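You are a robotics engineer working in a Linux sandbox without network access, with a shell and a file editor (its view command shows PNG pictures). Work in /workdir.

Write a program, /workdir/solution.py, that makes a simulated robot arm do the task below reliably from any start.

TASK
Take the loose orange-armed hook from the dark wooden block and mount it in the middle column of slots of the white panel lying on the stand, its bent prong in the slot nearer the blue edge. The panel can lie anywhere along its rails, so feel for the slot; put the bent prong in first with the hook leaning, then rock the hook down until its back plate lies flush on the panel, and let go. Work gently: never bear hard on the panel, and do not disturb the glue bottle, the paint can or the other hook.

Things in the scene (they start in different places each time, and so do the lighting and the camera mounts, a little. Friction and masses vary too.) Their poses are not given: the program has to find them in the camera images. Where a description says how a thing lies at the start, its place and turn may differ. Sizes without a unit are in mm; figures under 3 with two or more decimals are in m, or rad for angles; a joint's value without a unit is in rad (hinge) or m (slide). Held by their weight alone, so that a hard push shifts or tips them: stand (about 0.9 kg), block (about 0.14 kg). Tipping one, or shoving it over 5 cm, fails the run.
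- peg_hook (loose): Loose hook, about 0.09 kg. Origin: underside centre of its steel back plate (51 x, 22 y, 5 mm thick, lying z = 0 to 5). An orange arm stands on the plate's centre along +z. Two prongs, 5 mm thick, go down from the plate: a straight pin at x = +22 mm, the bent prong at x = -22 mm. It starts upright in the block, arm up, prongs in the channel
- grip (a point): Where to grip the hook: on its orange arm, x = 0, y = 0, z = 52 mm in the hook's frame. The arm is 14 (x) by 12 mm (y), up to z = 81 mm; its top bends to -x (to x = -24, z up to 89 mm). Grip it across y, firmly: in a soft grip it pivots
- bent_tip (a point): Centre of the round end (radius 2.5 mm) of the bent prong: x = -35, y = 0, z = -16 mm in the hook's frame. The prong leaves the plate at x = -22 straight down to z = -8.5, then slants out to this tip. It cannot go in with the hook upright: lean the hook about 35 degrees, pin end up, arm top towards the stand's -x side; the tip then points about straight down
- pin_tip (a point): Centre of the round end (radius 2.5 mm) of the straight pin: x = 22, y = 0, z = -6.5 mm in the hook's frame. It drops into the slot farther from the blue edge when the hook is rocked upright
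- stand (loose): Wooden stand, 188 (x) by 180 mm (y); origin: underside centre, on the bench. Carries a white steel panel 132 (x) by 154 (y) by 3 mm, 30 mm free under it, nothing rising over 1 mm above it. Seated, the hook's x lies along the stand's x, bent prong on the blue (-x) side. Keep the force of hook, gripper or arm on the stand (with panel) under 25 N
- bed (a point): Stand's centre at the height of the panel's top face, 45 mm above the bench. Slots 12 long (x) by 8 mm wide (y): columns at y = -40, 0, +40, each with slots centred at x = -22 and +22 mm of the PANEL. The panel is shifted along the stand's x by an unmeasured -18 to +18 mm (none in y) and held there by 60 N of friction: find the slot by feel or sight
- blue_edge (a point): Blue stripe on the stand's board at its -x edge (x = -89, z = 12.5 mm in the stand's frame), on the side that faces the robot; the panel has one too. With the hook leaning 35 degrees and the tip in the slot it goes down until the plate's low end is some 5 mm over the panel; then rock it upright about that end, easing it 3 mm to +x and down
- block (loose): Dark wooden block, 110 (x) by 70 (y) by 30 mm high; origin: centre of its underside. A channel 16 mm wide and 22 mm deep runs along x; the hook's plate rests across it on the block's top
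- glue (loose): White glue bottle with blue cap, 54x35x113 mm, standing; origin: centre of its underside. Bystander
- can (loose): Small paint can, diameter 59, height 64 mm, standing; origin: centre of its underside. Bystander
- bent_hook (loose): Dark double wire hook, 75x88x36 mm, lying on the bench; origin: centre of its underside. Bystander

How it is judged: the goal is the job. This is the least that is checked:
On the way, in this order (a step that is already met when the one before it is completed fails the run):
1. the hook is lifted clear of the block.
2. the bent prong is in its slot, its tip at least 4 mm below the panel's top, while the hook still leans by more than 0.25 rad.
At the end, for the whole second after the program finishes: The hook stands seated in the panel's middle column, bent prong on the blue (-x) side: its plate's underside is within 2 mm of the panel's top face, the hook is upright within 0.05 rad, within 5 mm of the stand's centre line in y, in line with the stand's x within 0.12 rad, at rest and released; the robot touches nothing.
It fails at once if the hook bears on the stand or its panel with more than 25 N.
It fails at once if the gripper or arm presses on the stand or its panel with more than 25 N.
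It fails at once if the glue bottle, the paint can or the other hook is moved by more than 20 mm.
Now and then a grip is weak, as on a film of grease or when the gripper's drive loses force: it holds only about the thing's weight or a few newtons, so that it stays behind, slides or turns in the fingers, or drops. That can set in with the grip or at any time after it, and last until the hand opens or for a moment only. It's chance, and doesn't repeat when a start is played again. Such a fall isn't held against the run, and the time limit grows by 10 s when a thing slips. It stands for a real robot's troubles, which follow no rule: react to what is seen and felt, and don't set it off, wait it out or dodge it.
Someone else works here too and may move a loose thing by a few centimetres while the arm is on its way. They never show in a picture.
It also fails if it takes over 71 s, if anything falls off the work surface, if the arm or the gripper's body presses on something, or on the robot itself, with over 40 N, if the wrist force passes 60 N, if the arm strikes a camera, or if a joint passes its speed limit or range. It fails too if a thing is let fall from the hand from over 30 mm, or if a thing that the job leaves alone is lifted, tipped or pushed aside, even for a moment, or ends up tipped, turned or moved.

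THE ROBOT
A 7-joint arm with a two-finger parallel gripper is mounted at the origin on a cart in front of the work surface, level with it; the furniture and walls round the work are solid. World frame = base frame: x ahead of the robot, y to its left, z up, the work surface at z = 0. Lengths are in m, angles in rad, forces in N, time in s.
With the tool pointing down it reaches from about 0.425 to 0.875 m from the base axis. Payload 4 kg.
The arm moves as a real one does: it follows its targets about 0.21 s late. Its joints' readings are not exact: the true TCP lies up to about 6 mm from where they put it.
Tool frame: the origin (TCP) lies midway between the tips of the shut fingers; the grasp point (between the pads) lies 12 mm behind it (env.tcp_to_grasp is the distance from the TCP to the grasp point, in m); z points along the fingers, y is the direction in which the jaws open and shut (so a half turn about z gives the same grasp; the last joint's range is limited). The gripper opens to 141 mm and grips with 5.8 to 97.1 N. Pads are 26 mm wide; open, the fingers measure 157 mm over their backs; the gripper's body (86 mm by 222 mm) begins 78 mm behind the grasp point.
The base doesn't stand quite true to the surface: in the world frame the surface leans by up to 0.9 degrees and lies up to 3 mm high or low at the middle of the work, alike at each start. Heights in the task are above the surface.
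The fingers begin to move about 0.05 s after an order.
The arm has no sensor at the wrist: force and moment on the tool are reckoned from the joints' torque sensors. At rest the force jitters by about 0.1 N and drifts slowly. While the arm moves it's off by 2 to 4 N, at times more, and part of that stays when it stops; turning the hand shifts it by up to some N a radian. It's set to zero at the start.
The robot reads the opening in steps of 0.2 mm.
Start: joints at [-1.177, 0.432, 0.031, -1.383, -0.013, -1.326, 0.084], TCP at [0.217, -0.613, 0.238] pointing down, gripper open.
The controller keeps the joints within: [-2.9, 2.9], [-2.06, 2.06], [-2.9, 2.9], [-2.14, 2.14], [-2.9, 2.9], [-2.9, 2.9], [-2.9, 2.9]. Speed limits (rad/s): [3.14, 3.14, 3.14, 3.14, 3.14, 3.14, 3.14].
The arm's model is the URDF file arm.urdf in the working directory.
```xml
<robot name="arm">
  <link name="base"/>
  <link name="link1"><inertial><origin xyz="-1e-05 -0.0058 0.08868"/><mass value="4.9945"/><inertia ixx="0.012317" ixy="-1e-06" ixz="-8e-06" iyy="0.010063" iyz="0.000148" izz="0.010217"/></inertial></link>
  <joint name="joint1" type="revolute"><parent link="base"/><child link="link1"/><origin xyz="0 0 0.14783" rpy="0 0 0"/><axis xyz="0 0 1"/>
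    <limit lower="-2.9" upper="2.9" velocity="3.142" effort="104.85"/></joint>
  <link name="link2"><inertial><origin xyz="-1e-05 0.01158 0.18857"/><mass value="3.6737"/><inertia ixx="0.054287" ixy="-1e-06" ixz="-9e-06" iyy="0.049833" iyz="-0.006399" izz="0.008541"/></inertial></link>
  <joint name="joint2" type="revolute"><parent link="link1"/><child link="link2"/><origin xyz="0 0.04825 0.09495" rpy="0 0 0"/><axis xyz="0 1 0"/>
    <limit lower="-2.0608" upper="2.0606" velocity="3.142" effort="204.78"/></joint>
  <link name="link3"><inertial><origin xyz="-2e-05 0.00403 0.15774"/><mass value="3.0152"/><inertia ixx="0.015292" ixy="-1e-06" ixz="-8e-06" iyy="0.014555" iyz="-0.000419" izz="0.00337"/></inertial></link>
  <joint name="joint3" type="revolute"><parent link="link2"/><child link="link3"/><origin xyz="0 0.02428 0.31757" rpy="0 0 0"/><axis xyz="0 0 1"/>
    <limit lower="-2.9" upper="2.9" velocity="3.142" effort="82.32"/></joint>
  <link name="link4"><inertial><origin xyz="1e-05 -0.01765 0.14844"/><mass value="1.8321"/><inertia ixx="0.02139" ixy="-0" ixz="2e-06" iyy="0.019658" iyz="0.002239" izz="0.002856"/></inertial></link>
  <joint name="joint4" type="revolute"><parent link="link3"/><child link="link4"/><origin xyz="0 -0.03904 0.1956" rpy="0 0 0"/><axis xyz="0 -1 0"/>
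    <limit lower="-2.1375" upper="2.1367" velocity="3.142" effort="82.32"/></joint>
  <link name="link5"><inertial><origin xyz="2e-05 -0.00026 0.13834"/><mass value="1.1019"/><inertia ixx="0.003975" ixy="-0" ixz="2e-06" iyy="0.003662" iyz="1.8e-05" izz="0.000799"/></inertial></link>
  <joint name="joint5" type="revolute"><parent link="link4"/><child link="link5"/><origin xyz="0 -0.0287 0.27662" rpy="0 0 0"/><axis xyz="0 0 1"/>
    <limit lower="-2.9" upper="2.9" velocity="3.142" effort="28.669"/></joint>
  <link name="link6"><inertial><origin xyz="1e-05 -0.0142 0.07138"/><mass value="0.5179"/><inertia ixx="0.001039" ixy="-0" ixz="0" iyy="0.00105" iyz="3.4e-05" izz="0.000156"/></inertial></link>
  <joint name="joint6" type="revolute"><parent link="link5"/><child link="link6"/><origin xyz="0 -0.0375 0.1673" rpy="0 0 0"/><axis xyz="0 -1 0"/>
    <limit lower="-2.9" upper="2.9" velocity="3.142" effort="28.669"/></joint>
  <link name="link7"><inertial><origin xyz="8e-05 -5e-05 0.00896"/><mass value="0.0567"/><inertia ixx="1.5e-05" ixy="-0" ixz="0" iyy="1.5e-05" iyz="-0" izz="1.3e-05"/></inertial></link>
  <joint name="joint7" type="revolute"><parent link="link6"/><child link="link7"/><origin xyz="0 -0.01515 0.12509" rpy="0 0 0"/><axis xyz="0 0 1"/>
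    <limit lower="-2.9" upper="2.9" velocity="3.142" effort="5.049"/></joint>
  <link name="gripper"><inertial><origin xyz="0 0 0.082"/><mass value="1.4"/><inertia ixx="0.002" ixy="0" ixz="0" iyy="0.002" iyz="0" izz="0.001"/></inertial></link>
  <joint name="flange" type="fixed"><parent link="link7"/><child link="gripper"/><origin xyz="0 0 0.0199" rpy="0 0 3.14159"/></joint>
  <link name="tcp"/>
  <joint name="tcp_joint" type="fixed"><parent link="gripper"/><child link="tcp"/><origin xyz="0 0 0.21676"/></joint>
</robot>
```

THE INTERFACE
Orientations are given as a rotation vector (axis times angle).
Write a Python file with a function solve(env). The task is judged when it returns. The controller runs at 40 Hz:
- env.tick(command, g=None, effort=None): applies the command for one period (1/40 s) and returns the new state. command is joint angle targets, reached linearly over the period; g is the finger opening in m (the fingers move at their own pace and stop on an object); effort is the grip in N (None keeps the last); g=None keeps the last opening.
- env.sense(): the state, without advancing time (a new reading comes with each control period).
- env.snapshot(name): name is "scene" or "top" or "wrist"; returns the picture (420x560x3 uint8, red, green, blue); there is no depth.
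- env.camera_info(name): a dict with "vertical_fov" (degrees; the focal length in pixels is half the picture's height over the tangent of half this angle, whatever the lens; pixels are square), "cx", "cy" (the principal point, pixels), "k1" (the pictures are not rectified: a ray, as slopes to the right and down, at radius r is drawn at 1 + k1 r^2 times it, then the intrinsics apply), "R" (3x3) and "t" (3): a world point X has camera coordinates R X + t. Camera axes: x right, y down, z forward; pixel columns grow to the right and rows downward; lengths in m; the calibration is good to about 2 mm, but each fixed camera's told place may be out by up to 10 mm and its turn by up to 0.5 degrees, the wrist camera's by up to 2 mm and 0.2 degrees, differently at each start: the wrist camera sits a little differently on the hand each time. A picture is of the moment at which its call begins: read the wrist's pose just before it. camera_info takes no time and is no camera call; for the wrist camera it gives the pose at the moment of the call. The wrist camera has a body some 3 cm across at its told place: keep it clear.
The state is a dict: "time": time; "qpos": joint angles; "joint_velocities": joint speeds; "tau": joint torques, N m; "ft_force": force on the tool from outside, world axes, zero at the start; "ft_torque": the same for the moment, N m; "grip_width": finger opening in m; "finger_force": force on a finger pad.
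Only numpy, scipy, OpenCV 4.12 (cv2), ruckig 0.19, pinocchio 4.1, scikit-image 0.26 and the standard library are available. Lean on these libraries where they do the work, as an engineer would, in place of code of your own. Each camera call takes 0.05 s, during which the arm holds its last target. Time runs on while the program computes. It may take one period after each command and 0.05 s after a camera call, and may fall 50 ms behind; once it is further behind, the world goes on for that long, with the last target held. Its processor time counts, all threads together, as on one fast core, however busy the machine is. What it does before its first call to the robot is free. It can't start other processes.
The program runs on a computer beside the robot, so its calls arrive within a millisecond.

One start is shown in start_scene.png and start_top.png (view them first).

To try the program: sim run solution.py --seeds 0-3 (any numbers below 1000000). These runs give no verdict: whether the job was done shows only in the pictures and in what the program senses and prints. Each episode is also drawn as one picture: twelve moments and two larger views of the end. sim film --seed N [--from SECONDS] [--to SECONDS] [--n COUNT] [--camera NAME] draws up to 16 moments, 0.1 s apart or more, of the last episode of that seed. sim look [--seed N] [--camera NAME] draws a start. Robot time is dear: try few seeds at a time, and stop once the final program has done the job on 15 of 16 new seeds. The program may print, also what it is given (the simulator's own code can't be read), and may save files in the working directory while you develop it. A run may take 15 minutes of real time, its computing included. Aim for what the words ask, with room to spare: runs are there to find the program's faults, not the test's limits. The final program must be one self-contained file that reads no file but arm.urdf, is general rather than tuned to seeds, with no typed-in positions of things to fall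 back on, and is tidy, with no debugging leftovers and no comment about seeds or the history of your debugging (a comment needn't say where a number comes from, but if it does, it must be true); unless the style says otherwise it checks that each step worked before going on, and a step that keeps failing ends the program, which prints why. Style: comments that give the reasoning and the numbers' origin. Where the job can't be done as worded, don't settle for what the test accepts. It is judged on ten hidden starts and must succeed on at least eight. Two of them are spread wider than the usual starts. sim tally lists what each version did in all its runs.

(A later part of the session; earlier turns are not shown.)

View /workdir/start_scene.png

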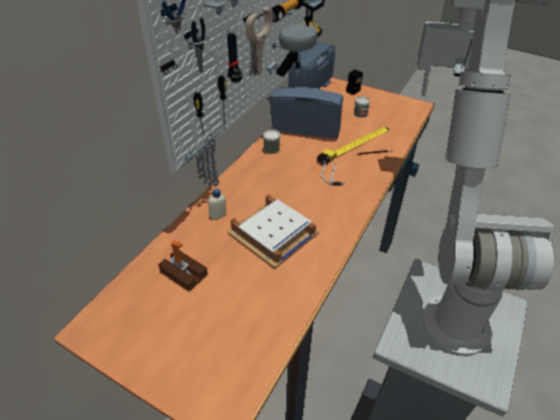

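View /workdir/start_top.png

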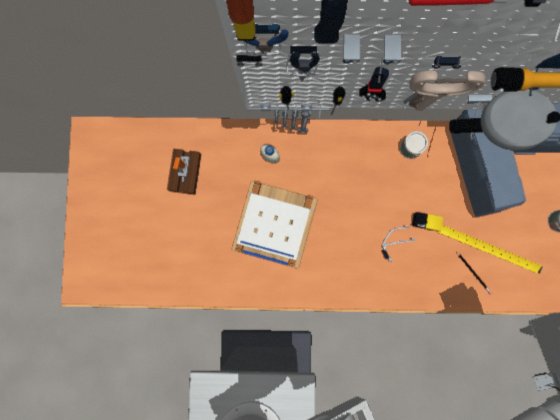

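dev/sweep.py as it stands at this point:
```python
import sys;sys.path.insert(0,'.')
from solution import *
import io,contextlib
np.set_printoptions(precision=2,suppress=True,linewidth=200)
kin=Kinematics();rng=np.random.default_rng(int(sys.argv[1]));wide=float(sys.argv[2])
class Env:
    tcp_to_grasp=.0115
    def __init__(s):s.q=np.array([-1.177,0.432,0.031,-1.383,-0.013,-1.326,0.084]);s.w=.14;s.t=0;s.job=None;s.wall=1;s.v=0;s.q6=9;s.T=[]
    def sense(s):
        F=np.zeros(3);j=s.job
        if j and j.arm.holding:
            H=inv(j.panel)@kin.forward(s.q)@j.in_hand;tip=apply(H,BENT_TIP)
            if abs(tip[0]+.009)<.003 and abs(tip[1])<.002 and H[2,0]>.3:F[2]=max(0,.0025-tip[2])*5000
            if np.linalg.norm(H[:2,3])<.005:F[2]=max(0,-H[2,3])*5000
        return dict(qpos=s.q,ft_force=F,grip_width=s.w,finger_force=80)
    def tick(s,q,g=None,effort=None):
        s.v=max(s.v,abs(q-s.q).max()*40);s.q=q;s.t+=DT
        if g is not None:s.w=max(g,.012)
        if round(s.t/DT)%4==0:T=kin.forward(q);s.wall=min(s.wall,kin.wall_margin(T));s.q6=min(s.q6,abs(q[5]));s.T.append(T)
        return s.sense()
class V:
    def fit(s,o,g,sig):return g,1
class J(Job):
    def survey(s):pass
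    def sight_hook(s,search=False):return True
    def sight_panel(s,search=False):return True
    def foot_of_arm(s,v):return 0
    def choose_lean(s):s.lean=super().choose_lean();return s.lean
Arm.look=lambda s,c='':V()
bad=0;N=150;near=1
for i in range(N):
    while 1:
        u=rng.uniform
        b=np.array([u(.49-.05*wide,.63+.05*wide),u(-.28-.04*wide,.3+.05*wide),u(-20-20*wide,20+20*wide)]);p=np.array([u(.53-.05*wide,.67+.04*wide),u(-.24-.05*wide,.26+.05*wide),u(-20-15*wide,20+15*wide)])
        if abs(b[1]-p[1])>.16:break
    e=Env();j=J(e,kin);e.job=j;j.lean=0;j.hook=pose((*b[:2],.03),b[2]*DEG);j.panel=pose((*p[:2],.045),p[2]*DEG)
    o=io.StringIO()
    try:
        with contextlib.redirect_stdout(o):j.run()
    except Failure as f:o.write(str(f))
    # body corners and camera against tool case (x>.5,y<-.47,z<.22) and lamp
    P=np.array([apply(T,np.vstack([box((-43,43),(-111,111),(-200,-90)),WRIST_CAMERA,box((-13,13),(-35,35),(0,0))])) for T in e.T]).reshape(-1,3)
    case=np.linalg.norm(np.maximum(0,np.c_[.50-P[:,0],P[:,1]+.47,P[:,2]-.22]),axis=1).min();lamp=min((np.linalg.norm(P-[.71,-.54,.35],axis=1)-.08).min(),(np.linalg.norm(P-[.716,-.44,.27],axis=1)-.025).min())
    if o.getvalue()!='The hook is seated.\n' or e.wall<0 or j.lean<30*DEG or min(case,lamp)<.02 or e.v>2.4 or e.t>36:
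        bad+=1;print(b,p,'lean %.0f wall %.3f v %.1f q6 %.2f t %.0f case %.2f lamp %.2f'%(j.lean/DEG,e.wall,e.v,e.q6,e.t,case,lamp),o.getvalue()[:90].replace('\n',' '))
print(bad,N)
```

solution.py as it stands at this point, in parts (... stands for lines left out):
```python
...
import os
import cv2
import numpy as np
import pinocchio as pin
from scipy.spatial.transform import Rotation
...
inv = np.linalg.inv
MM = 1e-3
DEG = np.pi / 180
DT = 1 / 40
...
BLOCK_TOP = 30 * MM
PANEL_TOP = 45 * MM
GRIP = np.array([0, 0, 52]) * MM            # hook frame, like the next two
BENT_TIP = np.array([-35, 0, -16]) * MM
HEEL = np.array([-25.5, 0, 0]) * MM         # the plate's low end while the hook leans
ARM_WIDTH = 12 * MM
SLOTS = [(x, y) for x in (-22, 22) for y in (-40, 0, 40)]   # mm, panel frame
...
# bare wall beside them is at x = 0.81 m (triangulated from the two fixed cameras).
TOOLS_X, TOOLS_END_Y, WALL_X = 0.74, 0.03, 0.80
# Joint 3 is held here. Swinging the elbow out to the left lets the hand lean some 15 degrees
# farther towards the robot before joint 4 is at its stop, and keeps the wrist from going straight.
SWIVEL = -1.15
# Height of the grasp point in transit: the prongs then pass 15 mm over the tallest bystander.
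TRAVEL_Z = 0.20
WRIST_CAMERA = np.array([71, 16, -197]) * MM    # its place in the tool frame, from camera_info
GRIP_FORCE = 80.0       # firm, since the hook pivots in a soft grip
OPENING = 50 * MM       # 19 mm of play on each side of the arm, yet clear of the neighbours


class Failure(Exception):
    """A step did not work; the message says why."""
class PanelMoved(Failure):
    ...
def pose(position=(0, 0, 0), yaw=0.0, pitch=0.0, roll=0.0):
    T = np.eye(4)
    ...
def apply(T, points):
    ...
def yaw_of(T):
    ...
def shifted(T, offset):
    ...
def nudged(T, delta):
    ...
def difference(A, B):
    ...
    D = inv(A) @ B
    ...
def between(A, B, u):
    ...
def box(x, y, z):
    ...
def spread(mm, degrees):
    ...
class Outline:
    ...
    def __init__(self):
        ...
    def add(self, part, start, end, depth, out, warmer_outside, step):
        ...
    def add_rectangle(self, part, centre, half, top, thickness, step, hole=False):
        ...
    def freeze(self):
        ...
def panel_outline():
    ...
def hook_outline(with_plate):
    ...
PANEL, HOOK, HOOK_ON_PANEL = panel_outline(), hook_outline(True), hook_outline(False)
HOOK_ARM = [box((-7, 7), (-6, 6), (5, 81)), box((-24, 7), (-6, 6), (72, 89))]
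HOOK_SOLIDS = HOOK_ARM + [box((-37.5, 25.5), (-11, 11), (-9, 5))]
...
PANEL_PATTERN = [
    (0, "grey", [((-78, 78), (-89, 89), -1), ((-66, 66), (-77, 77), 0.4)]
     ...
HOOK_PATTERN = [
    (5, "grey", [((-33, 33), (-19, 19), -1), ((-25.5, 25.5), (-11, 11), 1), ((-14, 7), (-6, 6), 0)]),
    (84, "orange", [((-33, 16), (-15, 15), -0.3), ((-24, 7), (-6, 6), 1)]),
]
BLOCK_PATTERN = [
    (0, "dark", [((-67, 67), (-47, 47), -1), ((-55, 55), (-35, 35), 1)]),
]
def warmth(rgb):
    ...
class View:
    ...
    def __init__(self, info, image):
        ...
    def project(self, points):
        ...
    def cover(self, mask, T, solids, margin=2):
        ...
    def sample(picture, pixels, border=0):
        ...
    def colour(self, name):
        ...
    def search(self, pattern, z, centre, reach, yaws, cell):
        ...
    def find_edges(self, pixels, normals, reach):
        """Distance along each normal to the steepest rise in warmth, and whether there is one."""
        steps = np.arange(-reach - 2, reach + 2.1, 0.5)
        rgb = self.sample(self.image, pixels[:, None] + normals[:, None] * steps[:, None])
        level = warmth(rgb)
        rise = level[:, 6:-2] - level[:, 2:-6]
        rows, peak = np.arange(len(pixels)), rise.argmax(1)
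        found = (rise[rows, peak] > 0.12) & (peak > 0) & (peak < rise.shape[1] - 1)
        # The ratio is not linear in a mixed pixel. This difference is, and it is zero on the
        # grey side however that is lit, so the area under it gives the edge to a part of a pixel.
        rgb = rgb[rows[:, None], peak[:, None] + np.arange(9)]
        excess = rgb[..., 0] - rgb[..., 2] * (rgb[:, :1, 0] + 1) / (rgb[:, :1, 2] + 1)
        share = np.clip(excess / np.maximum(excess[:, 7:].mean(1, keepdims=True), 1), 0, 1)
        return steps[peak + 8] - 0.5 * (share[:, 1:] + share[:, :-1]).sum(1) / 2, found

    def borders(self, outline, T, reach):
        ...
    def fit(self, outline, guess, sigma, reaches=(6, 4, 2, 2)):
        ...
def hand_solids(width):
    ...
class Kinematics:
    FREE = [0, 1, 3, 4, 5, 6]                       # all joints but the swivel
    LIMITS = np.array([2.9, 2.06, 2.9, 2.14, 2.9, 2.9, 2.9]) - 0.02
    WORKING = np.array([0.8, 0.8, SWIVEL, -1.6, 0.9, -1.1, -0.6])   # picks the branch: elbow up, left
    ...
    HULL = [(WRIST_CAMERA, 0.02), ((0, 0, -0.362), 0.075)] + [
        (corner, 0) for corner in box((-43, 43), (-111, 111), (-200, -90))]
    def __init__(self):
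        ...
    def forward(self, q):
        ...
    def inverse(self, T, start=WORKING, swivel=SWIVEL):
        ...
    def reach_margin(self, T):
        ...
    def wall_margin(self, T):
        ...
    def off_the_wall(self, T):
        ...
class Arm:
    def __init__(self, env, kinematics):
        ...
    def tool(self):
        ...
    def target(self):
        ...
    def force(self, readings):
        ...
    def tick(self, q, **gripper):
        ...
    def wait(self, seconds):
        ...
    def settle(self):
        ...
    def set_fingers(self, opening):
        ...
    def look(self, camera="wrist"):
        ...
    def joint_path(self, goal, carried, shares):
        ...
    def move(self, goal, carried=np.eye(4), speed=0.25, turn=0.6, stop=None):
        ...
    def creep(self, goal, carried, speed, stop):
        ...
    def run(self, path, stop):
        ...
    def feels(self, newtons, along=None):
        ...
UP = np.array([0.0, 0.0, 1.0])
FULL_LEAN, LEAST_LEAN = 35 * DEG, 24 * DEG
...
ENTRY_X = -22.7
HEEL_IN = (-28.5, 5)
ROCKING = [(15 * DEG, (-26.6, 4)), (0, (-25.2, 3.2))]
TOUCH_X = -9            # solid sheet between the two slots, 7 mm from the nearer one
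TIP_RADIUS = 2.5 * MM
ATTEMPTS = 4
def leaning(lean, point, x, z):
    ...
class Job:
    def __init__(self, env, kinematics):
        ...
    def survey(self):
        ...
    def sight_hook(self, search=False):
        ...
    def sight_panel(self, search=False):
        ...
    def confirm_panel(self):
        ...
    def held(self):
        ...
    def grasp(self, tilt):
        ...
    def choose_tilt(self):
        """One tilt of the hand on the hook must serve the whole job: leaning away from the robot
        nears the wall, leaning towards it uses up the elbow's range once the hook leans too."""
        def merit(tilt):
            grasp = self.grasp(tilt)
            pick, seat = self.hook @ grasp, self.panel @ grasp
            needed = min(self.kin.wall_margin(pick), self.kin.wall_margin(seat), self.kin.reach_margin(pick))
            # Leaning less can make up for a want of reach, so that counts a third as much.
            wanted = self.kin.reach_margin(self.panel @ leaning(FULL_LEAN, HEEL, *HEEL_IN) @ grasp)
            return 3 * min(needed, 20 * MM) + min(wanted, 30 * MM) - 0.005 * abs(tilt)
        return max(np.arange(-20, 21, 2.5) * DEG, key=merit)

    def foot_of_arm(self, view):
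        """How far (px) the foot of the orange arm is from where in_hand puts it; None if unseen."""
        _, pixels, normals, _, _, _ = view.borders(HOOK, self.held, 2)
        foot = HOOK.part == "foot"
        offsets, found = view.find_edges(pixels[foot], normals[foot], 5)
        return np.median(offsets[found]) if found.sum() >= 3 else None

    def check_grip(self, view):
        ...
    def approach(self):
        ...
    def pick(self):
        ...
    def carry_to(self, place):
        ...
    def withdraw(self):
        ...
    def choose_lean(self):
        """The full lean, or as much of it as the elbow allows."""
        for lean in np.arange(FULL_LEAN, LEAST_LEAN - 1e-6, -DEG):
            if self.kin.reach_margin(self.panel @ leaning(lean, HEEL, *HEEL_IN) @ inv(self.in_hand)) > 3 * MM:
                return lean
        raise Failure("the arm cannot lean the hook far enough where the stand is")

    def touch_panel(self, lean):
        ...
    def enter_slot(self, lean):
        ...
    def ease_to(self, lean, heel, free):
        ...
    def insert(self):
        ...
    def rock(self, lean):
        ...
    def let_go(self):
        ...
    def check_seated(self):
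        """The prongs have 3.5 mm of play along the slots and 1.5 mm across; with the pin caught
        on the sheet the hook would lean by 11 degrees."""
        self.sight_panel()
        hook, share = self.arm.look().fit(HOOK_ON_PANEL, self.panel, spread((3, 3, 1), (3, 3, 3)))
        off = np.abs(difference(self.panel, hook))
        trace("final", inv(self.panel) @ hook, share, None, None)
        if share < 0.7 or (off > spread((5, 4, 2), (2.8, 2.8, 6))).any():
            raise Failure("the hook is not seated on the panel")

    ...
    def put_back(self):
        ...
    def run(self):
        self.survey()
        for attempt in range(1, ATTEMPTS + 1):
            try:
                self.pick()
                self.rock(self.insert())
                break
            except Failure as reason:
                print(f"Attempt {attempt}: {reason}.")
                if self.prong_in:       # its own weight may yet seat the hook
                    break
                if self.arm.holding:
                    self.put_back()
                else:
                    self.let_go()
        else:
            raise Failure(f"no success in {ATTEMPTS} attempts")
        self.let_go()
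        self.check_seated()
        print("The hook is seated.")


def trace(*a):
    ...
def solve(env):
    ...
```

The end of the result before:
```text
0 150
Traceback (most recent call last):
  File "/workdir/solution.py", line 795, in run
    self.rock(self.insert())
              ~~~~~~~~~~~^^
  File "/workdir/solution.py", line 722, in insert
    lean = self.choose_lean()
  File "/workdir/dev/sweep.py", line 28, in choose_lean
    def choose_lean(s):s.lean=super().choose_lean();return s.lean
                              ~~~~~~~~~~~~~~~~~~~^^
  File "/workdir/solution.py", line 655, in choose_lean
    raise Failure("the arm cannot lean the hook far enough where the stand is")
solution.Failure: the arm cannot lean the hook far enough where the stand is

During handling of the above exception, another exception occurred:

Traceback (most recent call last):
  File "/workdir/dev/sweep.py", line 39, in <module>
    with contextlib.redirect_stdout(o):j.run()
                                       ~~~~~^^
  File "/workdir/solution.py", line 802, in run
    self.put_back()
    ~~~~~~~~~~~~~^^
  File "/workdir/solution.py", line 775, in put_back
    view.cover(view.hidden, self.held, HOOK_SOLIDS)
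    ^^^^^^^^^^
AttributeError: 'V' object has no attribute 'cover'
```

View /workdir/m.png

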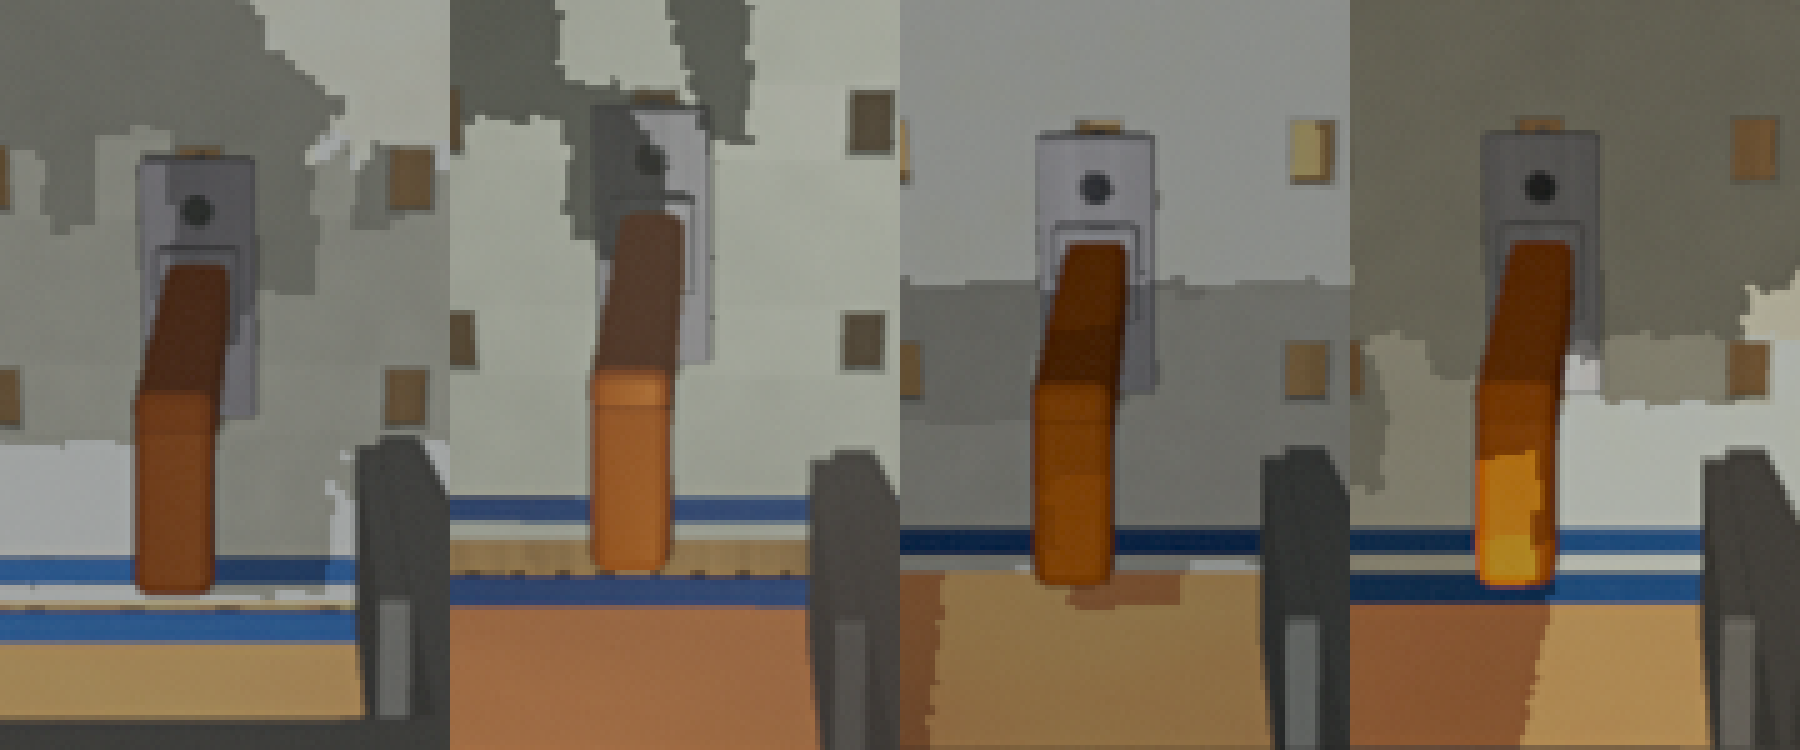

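```bash
cd /workdir; sed -i 's/^        level = warmth(rgb)$/        level = np.maximum(warmth(rgb), 0)      # the blue stripes count as grey/' solution.py
sed -i 's/^    def foot_of_arm(s,v):return 0/&\n    def put_back(s):raise Failure("")/' dev/sweep.py; python3 dev/sweep.py 1 1 >s1.txt & python3 dev/sweep.py 2 1 > s2.txt; wait; cat s1.txt s2.txt; wc solution.py; grep -c "^    def \|^def " solution.py; grep "^    def \|^def " solution.py | sort | uniq -d
```

```text
[ 0.64 -0.05  3.97] [0.49 0.16 2.67] lean 0 wall 0.026 v 1.8 q6 1.06 t 9 case 0.13 lamp 0.21 Attempt 1: the arm cannot lean the hook far enough where the stand is. 
[ 0.48  0.23 14.66] [ 0.66 -0.18 21.17] lean 0 wall 0.403 v 1.8 q6 1.33 t 7 case 0.20 lamp 0.30 Attempt 1: the way to [0.45 0.23 0.19] is out of the arm's reach. Attempt 2: the way to [0
[ 0.64 -0.28 26.04] [  0.52  -0.06 -12.83] lean 0 wall 0.016 v 1.3 q6 1.14 t 9 case 0.05 lamp 0.05 Attempt 1: the arm cannot lean the hook far enough where the stand is. 
[ 0.68 -0.14 27.92] [0.62 0.19 9.12] lean 35 wall -0.020 v 1.2 q6 0.40 t 28 case 0.08 lamp 0.12 The hook is seated. 
[0.46 0.33 3.2 ] [0.66 0.03 7.81] lean 0 wall 0.403 v 1.8 q6 1.33 t 7 case 0.20 lamp 0.30 Attempt 1: the way to [0.43 0.33 0.19] is out of the arm's reach. Attempt 2: the way to [0
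[  0.49   0.2  -17.77] [  0.69   0.02 -13.74] lean 0 wall 0.403 v 1.8 q6 1.33 t 7 case 0.20 lamp 0.30 Attempt 1: the way to [0.46 0.2  0.19] is out of the arm's reach. Attempt 2: the way to [0
[ 0.52  0.31 37.28] [ 0.71 -0.26 22.86] lean 35 wall -0.024 v 1.9 q6 0.76 t 30 case 0.02 lamp 0.03 The hook is seated. 
[ 0.49  0.2  16.41] [ 0.68 -0.2  25.32] lean 0 wall 0.403 v 1.8 q6 1.33 t 7 case 0.20 lamp 0.30 Attempt 1: the way to [0.47 0.2  0.19] is out of the arm's reach. Attempt 2: the way to [0
[ 0.64  0.18 37.7 ] [  0.48  -0.03 -15.13] lean 30 wall 0.024 v 1.7 q6 0.60 t 27 case 0.14 lamp 0.24 The hook is seated. 
[  0.44   0.11 -21.47] [  0.7   -0.17 -12.87] lean 0 wall 0.403 v 1.8 q6 1.33 t 7 case 0.20 lamp 0.30 Attempt 1: the way to [0.42 0.11 0.19] is out of the arm's reach. Attempt 2: the way to [0
[ 0.68  0.03 33.76] [  0.66  -0.22 -19.88] lean 35 wall -0.019 v 1.5 q6 0.57 t 28 case 0.12 lamp 0.11 The hook is seated. 
[ 0.66 -0.31 29.25] [ 0.7   0.04 32.75] lean 35 wall -0.033 v 1.2 q6 1.13 t 27 case 0.02 lamp 0.01 The hook is seated. 
[0.63 0.12 8.78] [  0.54  -0.22 -32.63] lean 35 wall -0.001 v 1.8 q6 0.53 t 27 case 0.13 lamp 0.16 The hook is seated. 
[  0.5    0.29 -17.62] [  0.71  -0.11 -16.51] lean 0 wall 0.403 v 1.8 q6 1.33 t 7 case 0.20 lamp 0.30 Attempt 1: the way to [0.47 0.28 0.19] is out of the arm's reach. Attempt 2: the way to [0
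[  0.64  -0.22 -31.75] [ 0.68  0.07 33.34] lean 35 wall -0.009 v 1.9 q6 0.88 t 27 case 0.08 lamp 0.14 The hook is seated. 
[ 0.6   0.26 28.69] [ 0.68 -0.17 33.7 ] lean 35 wall -0.014 v 1.9 q6 0.82 t 29 case 0.09 lamp 0.11 The hook is seated. 
[ 0.67 -0.16 -9.03] [0.54 0.1  4.38] lean 0 wall 0.020 v 1.8 q6 0.91 t 8 case 0.09 lamp 0.14 Attempt 1: the arm cannot lean the hook far enough where the stand is. 
[ 0.64 -0.27 18.53] [0.49 0.02 8.65] lean 0 wall 0.018 v 1.1 q6 1.05 t 9 case 0.04 lamp 0.05 Attempt 1: the arm cannot lean the hook far enough where the stand is. 
[  0.61   0.14 -39.42] [ 0.71 -0.1  16.9 ] lean 35 wall -0.011 v 1.9 q6 0.87 t 28 case 0.14 lamp 0.19 The hook is seated. 
19 150
[ 0.67 -0.29 30.62] [  0.61   0.14 -21.52] lean 35 wall -0.000 v 1.8 q6 0.04 t 29 case 0.02 lamp 0.02 The hook is seated. 
[ 0.67 -0.31 23.14] [  0.65   0.25 -16.07] lean 35 wall 0.013 v 1.8 q6 0.14 t 28 case 0.01 lamp 0.00 The hook is seated. 
[ 0.68  0.33 39.03] [ 0.54  0.07 -4.49] lean 28 wall 0.019 v 1.8 q6 0.44 t 27 case 0.15 lamp 0.25 The hook is seated. 
[  0.46   0.17 -31.39] [ 0.68 -0.04 19.61] lean 0 wall 0.403 v 1.8 q6 1.33 t 7 case 0.20 lamp 0.30 Attempt 1: the way to [0.43 0.17 0.19] is out of the arm's reach. Attempt 2: the way to [0
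[ 0.68 -0.3  -6.15] [  0.64   0.15 -15.41] lean 35 wall 0.022 v 1.5 q6 0.12 t 28 case 0.03 lamp 0.02 The hook is seated. 
[ 0.65  0.09 34.6 ] [0.62 0.26 1.07] lean 35 wall -0.004 v 1.5 q6 0.77 t 27 case 0.13 lamp 0.23 The hook is seated. 
[  0.44   0.31 -26.05] [  0.67   0.02 -31.  ] lean 0 wall 0.403 v 1.8 q6 1.33 t 7 case 0.20 lamp 0.30 Attempt 1: the way to [0.41 0.31 0.19] is out of the arm's reach. Attempt 2: the way to [0
[  0.54  -0.01 -23.44] [ 0.66 -0.24 31.11] lean 35 wall 0.010 v 1.8 q6 0.68 t 28 case 0.02 lamp 0.06 The hook is seated. 
[ 0.66 -0.24 19.28] [ 0.56 -0.07 -3.03] lean 0 wall 0.014 v 1.2 q6 1.02 t 9 case 0.05 lamp 0.07 Attempt 1: the arm cannot lean the hook far enough where the stand is. 
[  0.52   0.26 -37.89] [ 0.69 -0.28 29.71] lean 35 wall -0.020 v 1.9 q6 0.81 t 31 case 0.00 lamp 0.02 The hook is seated. 
[  0.58   0.26 -20.58] [ 0.69 -0.09 29.2 ] lean 35 wall -0.017 v 1.9 q6 0.84 t 29 case 0.16 lamp 0.18 The hook is seated. 
[ 0.47  0.12 37.83] [ 0.7  -0.14 28.04] lean 0 wall 0.403 v 1.8 q6 1.33 t 7 case 0.20 lamp 0.30 Attempt 1: the way to [0.44 0.12 0.19] is out of the arm's reach. Attempt 2: the way to [0
[  0.68  -0.23 -20.02] [  0.52  -0.06 -18.6 ] lean 0 wall -0.012 v 1.7 q6 1.08 t 8 case 0.07 lamp 0.08 Attempt 1: the arm cannot lean the hook far enough where the stand is. 
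[ 0.47  0.32 17.56] [  0.69   0.01 -30.83] lean 0 wall 0.403 v 1.8 q6 1.33 t 7 case 0.20 lamp 0.30 Attempt 1: the way to [0.44 0.32 0.19] is out of the arm's reach. Attempt 2: the way to [0
[ 0.63  0.33 -6.68] [ 0.7   0.04 21.83] lean 35 wall -0.010 v 1.9 q6 0.85 t 28 case 0.15 lamp 0.25 The hook is seated. 
[ 0.49  0.27 -8.25] [ 0.7  -0.11 -7.32] lean 0 wall 0.403 v 1.8 q6 1.33 t 7 case 0.20 lamp 0.30 Attempt 1: the way to [0.46 0.27 0.19] is out of the arm's reach. Attempt 2: the way to [0
16 150
  820  5050 38741 solution.py
73
    def __init__(self):
    def __init__(self, env, kinematics):
```

```bash
cd /workdir; cat > dev/k.py <<'E'
import sys;sys.path.insert(0,'.')
from solution import *
np.set_printoptions(precision=2,suppress=True,linewidth=200)
kin=Kinematics();j=Job.__new__(Job);j.tcp_to_grasp=.0115
for b,p in [([.64,-.05,4],[.49,.16,2.7]),([.66,-.24,19],[.56,-.07,-3]),([.67,-.16,-9],[.54,.1,4])]:
  H=pose((*b[:2],.03),b[2]*DEG);P=pose((*p[:2],.045),p[2]*DEG);print(b,p)
  for t in range(-10,21,5):
    g=j.grasp(t*DEG);print(t,'%.3f'%kin.wall_margin(H@g),[kin.inverse(P@leaning(l*DEG,HEEL,*HEEL_IN)@g) for l in(35,24)])
E
python3 dev/k.py
```

```text
[0.64, -0.05, 4] [0.49, 0.16, 2.7]
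-10 0.041 [None, array([ 1.57,  0.56, -1.15, -2.21,  0.98, -0.24, -0.34])]
-5 0.024 [array([ 1.62,  0.52, -1.15, -2.28,  1.39, -0.09, -0.74]), array([ 1.52,  0.56, -1.15, -2.16,  0.85, -0.36, -0.24])]
0 0.008 [array([ 1.61,  0.54, -1.15, -2.25,  0.96, -0.19, -0.29]), array([ 1.46,  0.58, -1.15, -2.1 ,  0.8 , -0.5 , -0.22])]
5 -0.008 [array([ 1.57,  0.54, -1.15, -2.2 ,  0.81, -0.31, -0.18]), array([ 1.4 ,  0.61, -1.15, -2.03,  0.79, -0.63, -0.23])]
10 -0.036 [array([ 1.51,  0.56, -1.15, -2.14,  0.77, -0.45, -0.17]), array([ 1.33,  0.65, -1.15, -1.96,  0.79, -0.77, -0.25])]
15 -0.065 [array([ 1.44,  0.58, -1.15, -2.07,  0.76, -0.59, -0.19]), array([ 1.27,  0.7 , -1.15, -1.89,  0.79, -0.9 , -0.27])]
20 -0.095 [array([ 1.37,  0.62, -1.15, -2.  ,  0.76, -0.72, -0.22]), array([ 1.2 ,  0.75, -1.15, -1.83,  0.8 , -1.03, -0.29])]
[0.66, -0.24, 19] [0.56, -0.07, -3]
-10 0.017 [array([ 0.72,  0.57, -1.15, -2.29,  2.03, -0.64, -1.94]), array([ 0.78,  0.59, -1.15, -2.11,  1.47, -0.57, -1.32])]
-5 0.003 [array([ 0.76,  0.55, -1.15, -2.21,  1.78, -0.56, -1.67]), array([ 0.79,  0.62, -1.15, -2.05,  1.27, -0.62, -1.11])]
0 -0.012 [array([ 0.79,  0.56, -1.15, -2.15,  1.52, -0.55, -1.38]), array([ 0.78,  0.65, -1.15, -1.99,  1.13, -0.7 , -0.96])]
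5 -0.027 [array([ 0.8 ,  0.59, -1.15, -2.09,  1.3 , -0.59, -1.15]), array([ 0.75,  0.69, -1.15, -1.92,  1.03, -0.8 , -0.85])]
10 -0.053 [array([ 0.79,  0.62, -1.15, -2.02,  1.14, -0.66, -0.98]), array([ 0.73,  0.74, -1.15, -1.85,  0.96, -0.9 , -0.78])]
15 -0.081 [array([ 0.77,  0.66, -1.15, -1.96,  1.04, -0.76, -0.87]), array([ 0.69,  0.78, -1.15, -1.78,  0.91, -1.01, -0.73])]
20 -0.108 [array([ 0.75,  0.71, -1.15, -1.89,  0.96, -0.86, -0.79]), array([ 0.66,  0.83, -1.15, -1.71,  0.87, -1.11, -0.69])]
[0.67, -0.16, -9] [0.54, 0.1, 4]
-10 0.015 [array([ 1.21,  0.51, -1.15, -2.33,  2.24, -0.38, -1.91]), array([ 1.25,  0.57, -1.15, -2.15,  1.33, -0.38, -0.93])]
-5 -0.001 [array([ 1.25,  0.52, -1.15, -2.24,  1.77, -0.31, -1.41]), array([ 1.23,  0.6 , -1.15, -2.09,  1.12, -0.48, -0.72])]
0 -0.018 [array([ 1.27,  0.55, -1.15, -2.18,  1.37, -0.34, -0.98]), array([ 1.19,  0.63, -1.15, -2.02,  1.  , -0.59, -0.61])]
5 -0.035 [array([ 1.26,  0.57, -1.15, -2.12,  1.13, -0.43, -0.73]), array([ 1.15,  0.67, -1.15, -1.96,  0.93, -0.72, -0.55])]
10 -0.065 [array([ 1.23,  0.6 , -1.15, -2.06,  1.  , -0.55, -0.61]), array([ 1.1 ,  0.71, -1.15, -1.89,  0.89, -0.84, -0.51])]
15 -0.095 [array([ 1.18,  0.64, -1.15, -2.  ,  0.93, -0.67, -0.54]), array([ 1.06,  0.76, -1.15, -1.82,  0.86, -0.96, -0.5 ])]
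20 -0.123 [array([ 1.13,  0.68, -1.15, -1.93,  0.88, -0.8 , -0.51]), array([ 1.01,  0.81, -1.15, -1.75,  0.85, -1.08, -0.48])]
```

```bash
cd /workdir; python3 - <<'E'
s=open('solution.py').read()
def rep(a,b):
    global s
    assert s.count(a)==1,a
    s=s.replace(a,b)
def span(a,b,new):
    global s
    i=s.index(a);j=s.index(b,i);s=s[:i]+new+s[j:]
span("        def merit(tilt):","    def foot_of_arm",'''        def merit(tilt):
            grasp = self.grasp(tilt)
            pick, seat = self.hook @ grasp, self.panel @ grasp
            wall = min(self.kin.wall_margin(pick), self.kin.wall_margin(seat))
            least, full = (self.lean_margin(lean, grasp) for lean in (LEAST_LEAN, FULL_LEAN))
            # In order of rank: that the job can be done at all, 10 mm to the wall, the full lean
            # with room for the stand to be moved, more room to the wall, a straight grasp.
            return (min(wall, self.kin.reach_margin(pick), least - 5 * MM, 0), min(wall, 10 * MM),
                    min(full, 25 * MM), min(wall, 30 * MM), -abs(tilt))
        return max(np.arange(-20, 21) * DEG, key=merit)

    def lean_margin(self, lean, grasp):
        """The arm's reach to spare with the prong right in at this lean, which is its tightest spot."""
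        return self.kin.reach_margin(self.panel @ leaning(lean, HEEL, *HEEL_IN) @ grasp)

''')
rep("self.kin.reach_margin(self.panel @ leaning(lean, HEEL, *HEEL_IN) @ inv(self.in_hand)) > 3 * MM","self.lean_margin(lean, inv(self.in_hand)) > 3 * MM")
rep('''        self.survey()
''','''        self.survey()
        self.arm.move(pose(WAY_IN, roll=np.pi), speed=0.35)
''')
rep('''WRIST_CAMERA = ''','''# The hand comes in from its start over the bench's near edge: a straight line to the hook could
# pass close to the tool case on the right or too near the base for the elbow.
WAY_IN = (0.45, -0.2, 0.23)
WRIST_CAMERA = ''')
rep('''spread((5, 4, 2), (2.8, 2.8, 6))''','''spread((5, 4, 2), (3.5, 3.5, 6))''')
rep('''on the sheet the hook would lean by 11 degrees."""''','''on the sheet the hook would lean by 11 degrees. The picture gives the lean to about 2."""''')
open('solution.py','w').write(s)
E
python3 dev/sweep.py 1 1 >s1.txt & python3 dev/sweep.py 2 1 > s2.txt & python3 dev/sweep.py 3 0.3 > s0.txt; wait; cat s0.txt s1.txt s2.txt | cut -c1-190
```

```text
0 150
[ 0.64 -0.05  3.97] [0.49 0.16 2.67] lean 24 wall 0.009 v 1.7 q6 0.49 t 26 case 0.15 lamp 0.22 The hook is seated. 
[ 0.64 -0.28 26.04] [  0.52  -0.06 -12.83] lean 24 wall 0.013 v 1.7 q6 0.52 t 26 case 0.07 lamp 0.06 The hook is seated. 
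[ 0.68 -0.14 27.92] [0.62 0.19 9.12] lean 27 wall -0.004 v 1.7 q6 0.40 t 28 case 0.15 lamp 0.14 The hook is seated. 
[ 0.52  0.31 37.28] [ 0.71 -0.26 22.86] lean 35 wall -0.024 v 1.7 q6 0.89 t 29 case 0.02 lamp 0.03 The hook is seated. 
[  0.44   0.11 -21.47] [  0.7   -0.17 -12.87] lean 0 wall 0.199 v 1.7 q6 1.24 t 9 case 0.15 lamp 0.23 Attempt 1: the way to [0.42 0.11 0.19] is out of the arm's reach. Attempt 2: the way to 
[ 0.68  0.03 33.76] [  0.66  -0.22 -19.88] lean 33 wall -0.009 v 1.7 q6 0.54 t 28 case 0.14 lamp 0.11 The hook is seated. 
[ 0.66 -0.31 29.25] [ 0.7   0.04 32.75] lean 35 wall -0.033 v 1.7 q6 1.13 t 28 case 0.03 lamp 0.01 The hook is seated. 
[  0.5    0.29 -17.62] [  0.71  -0.11 -16.51] lean 35 wall -0.010 v 1.8 q6 0.44 t 30 case 0.15 lamp 0.20 The hook is seated. 
[  0.64  -0.22 -31.75] [ 0.68  0.07 33.34] lean 35 wall -0.009 v 1.7 q6 0.88 t 28 case 0.15 lamp 0.14 The hook is seated. 
[ 0.6   0.26 28.69] [ 0.68 -0.17 33.7 ] lean 35 wall -0.014 v 1.7 q6 0.94 t 29 case 0.09 lamp 0.11 The hook is seated. 
[ 0.67 -0.16 -9.03] [0.54 0.1  4.38] lean 24 wall -0.001 v 1.7 q6 0.45 t 26 case 0.15 lamp 0.14 The hook is seated. 
[ 0.64 -0.27 18.53] [0.49 0.02 8.65] lean 0 wall -0.003 v 1.7 q6 1.21 t 10 case 0.08 lamp 0.05 Attempt 1: the arm cannot lean the hook far enough where the stand is. 
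[  0.61   0.14 -39.42] [ 0.71 -0.1  16.9 ] lean 35 wall -0.011 v 1.9 q6 0.87 t 29 case 0.15 lamp 0.19 The hook is seated. 
13 150
[ 0.67 -0.29 30.62] [  0.61   0.14 -21.52] lean 35 wall -0.000 v 1.8 q6 0.04 t 29 case 0.04 lamp 0.02 The hook is seated. 
[ 0.67 -0.31 23.14] [  0.65   0.25 -16.07] lean 35 wall 0.013 v 1.8 q6 0.14 t 29 case 0.03 lamp 0.00 The hook is seated. 
[ 0.65  0.09 34.6 ] [0.62 0.26 1.07] lean 35 wall -0.001 v 1.7 q6 0.73 t 28 case 0.15 lamp 0.23 The hook is seated. 
[  0.54  -0.01 -23.44] [ 0.66 -0.24 31.11] lean 35 wall 0.010 v 1.7 q6 0.68 t 29 case 0.02 lamp 0.06 The hook is seated. 
[ 0.66 -0.24 19.28] [ 0.56 -0.07 -3.03] lean 25 wall 0.011 v 1.7 q6 0.55 t 26 case 0.11 lamp 0.07 The hook is seated. 
[  0.52   0.26 -37.89] [ 0.69 -0.28 29.71] lean 35 wall -0.020 v 1.9 q6 0.81 t 31 case 0.00 lamp 0.02 The hook is seated. 
[  0.58   0.26 -20.58] [ 0.69 -0.09 29.2 ] lean 35 wall -0.017 v 1.9 q6 0.84 t 29 case 0.15 lamp 0.18 The hook is seated. 
[ 0.47  0.12 37.83] [ 0.7  -0.14 28.04] lean 35 wall -0.026 v 1.7 q6 0.76 t 28 case 0.13 lamp 0.13 The hook is seated. 
[  0.68  -0.23 -20.02] [  0.52  -0.06 -18.6 ] lean 0 wall -0.013 v 1.7 q6 1.10 t 10 case 0.13 lamp 0.08 Attempt 1: the arm cannot lean the hook far enough where the stand is. 
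[ 0.63  0.33 -6.68] [ 0.7   0.04 21.83] lean 35 wall -0.010 v 1.7 q6 0.91 t 28 case 0.15 lamp 0.23 The hook is seated. 
10 150
```

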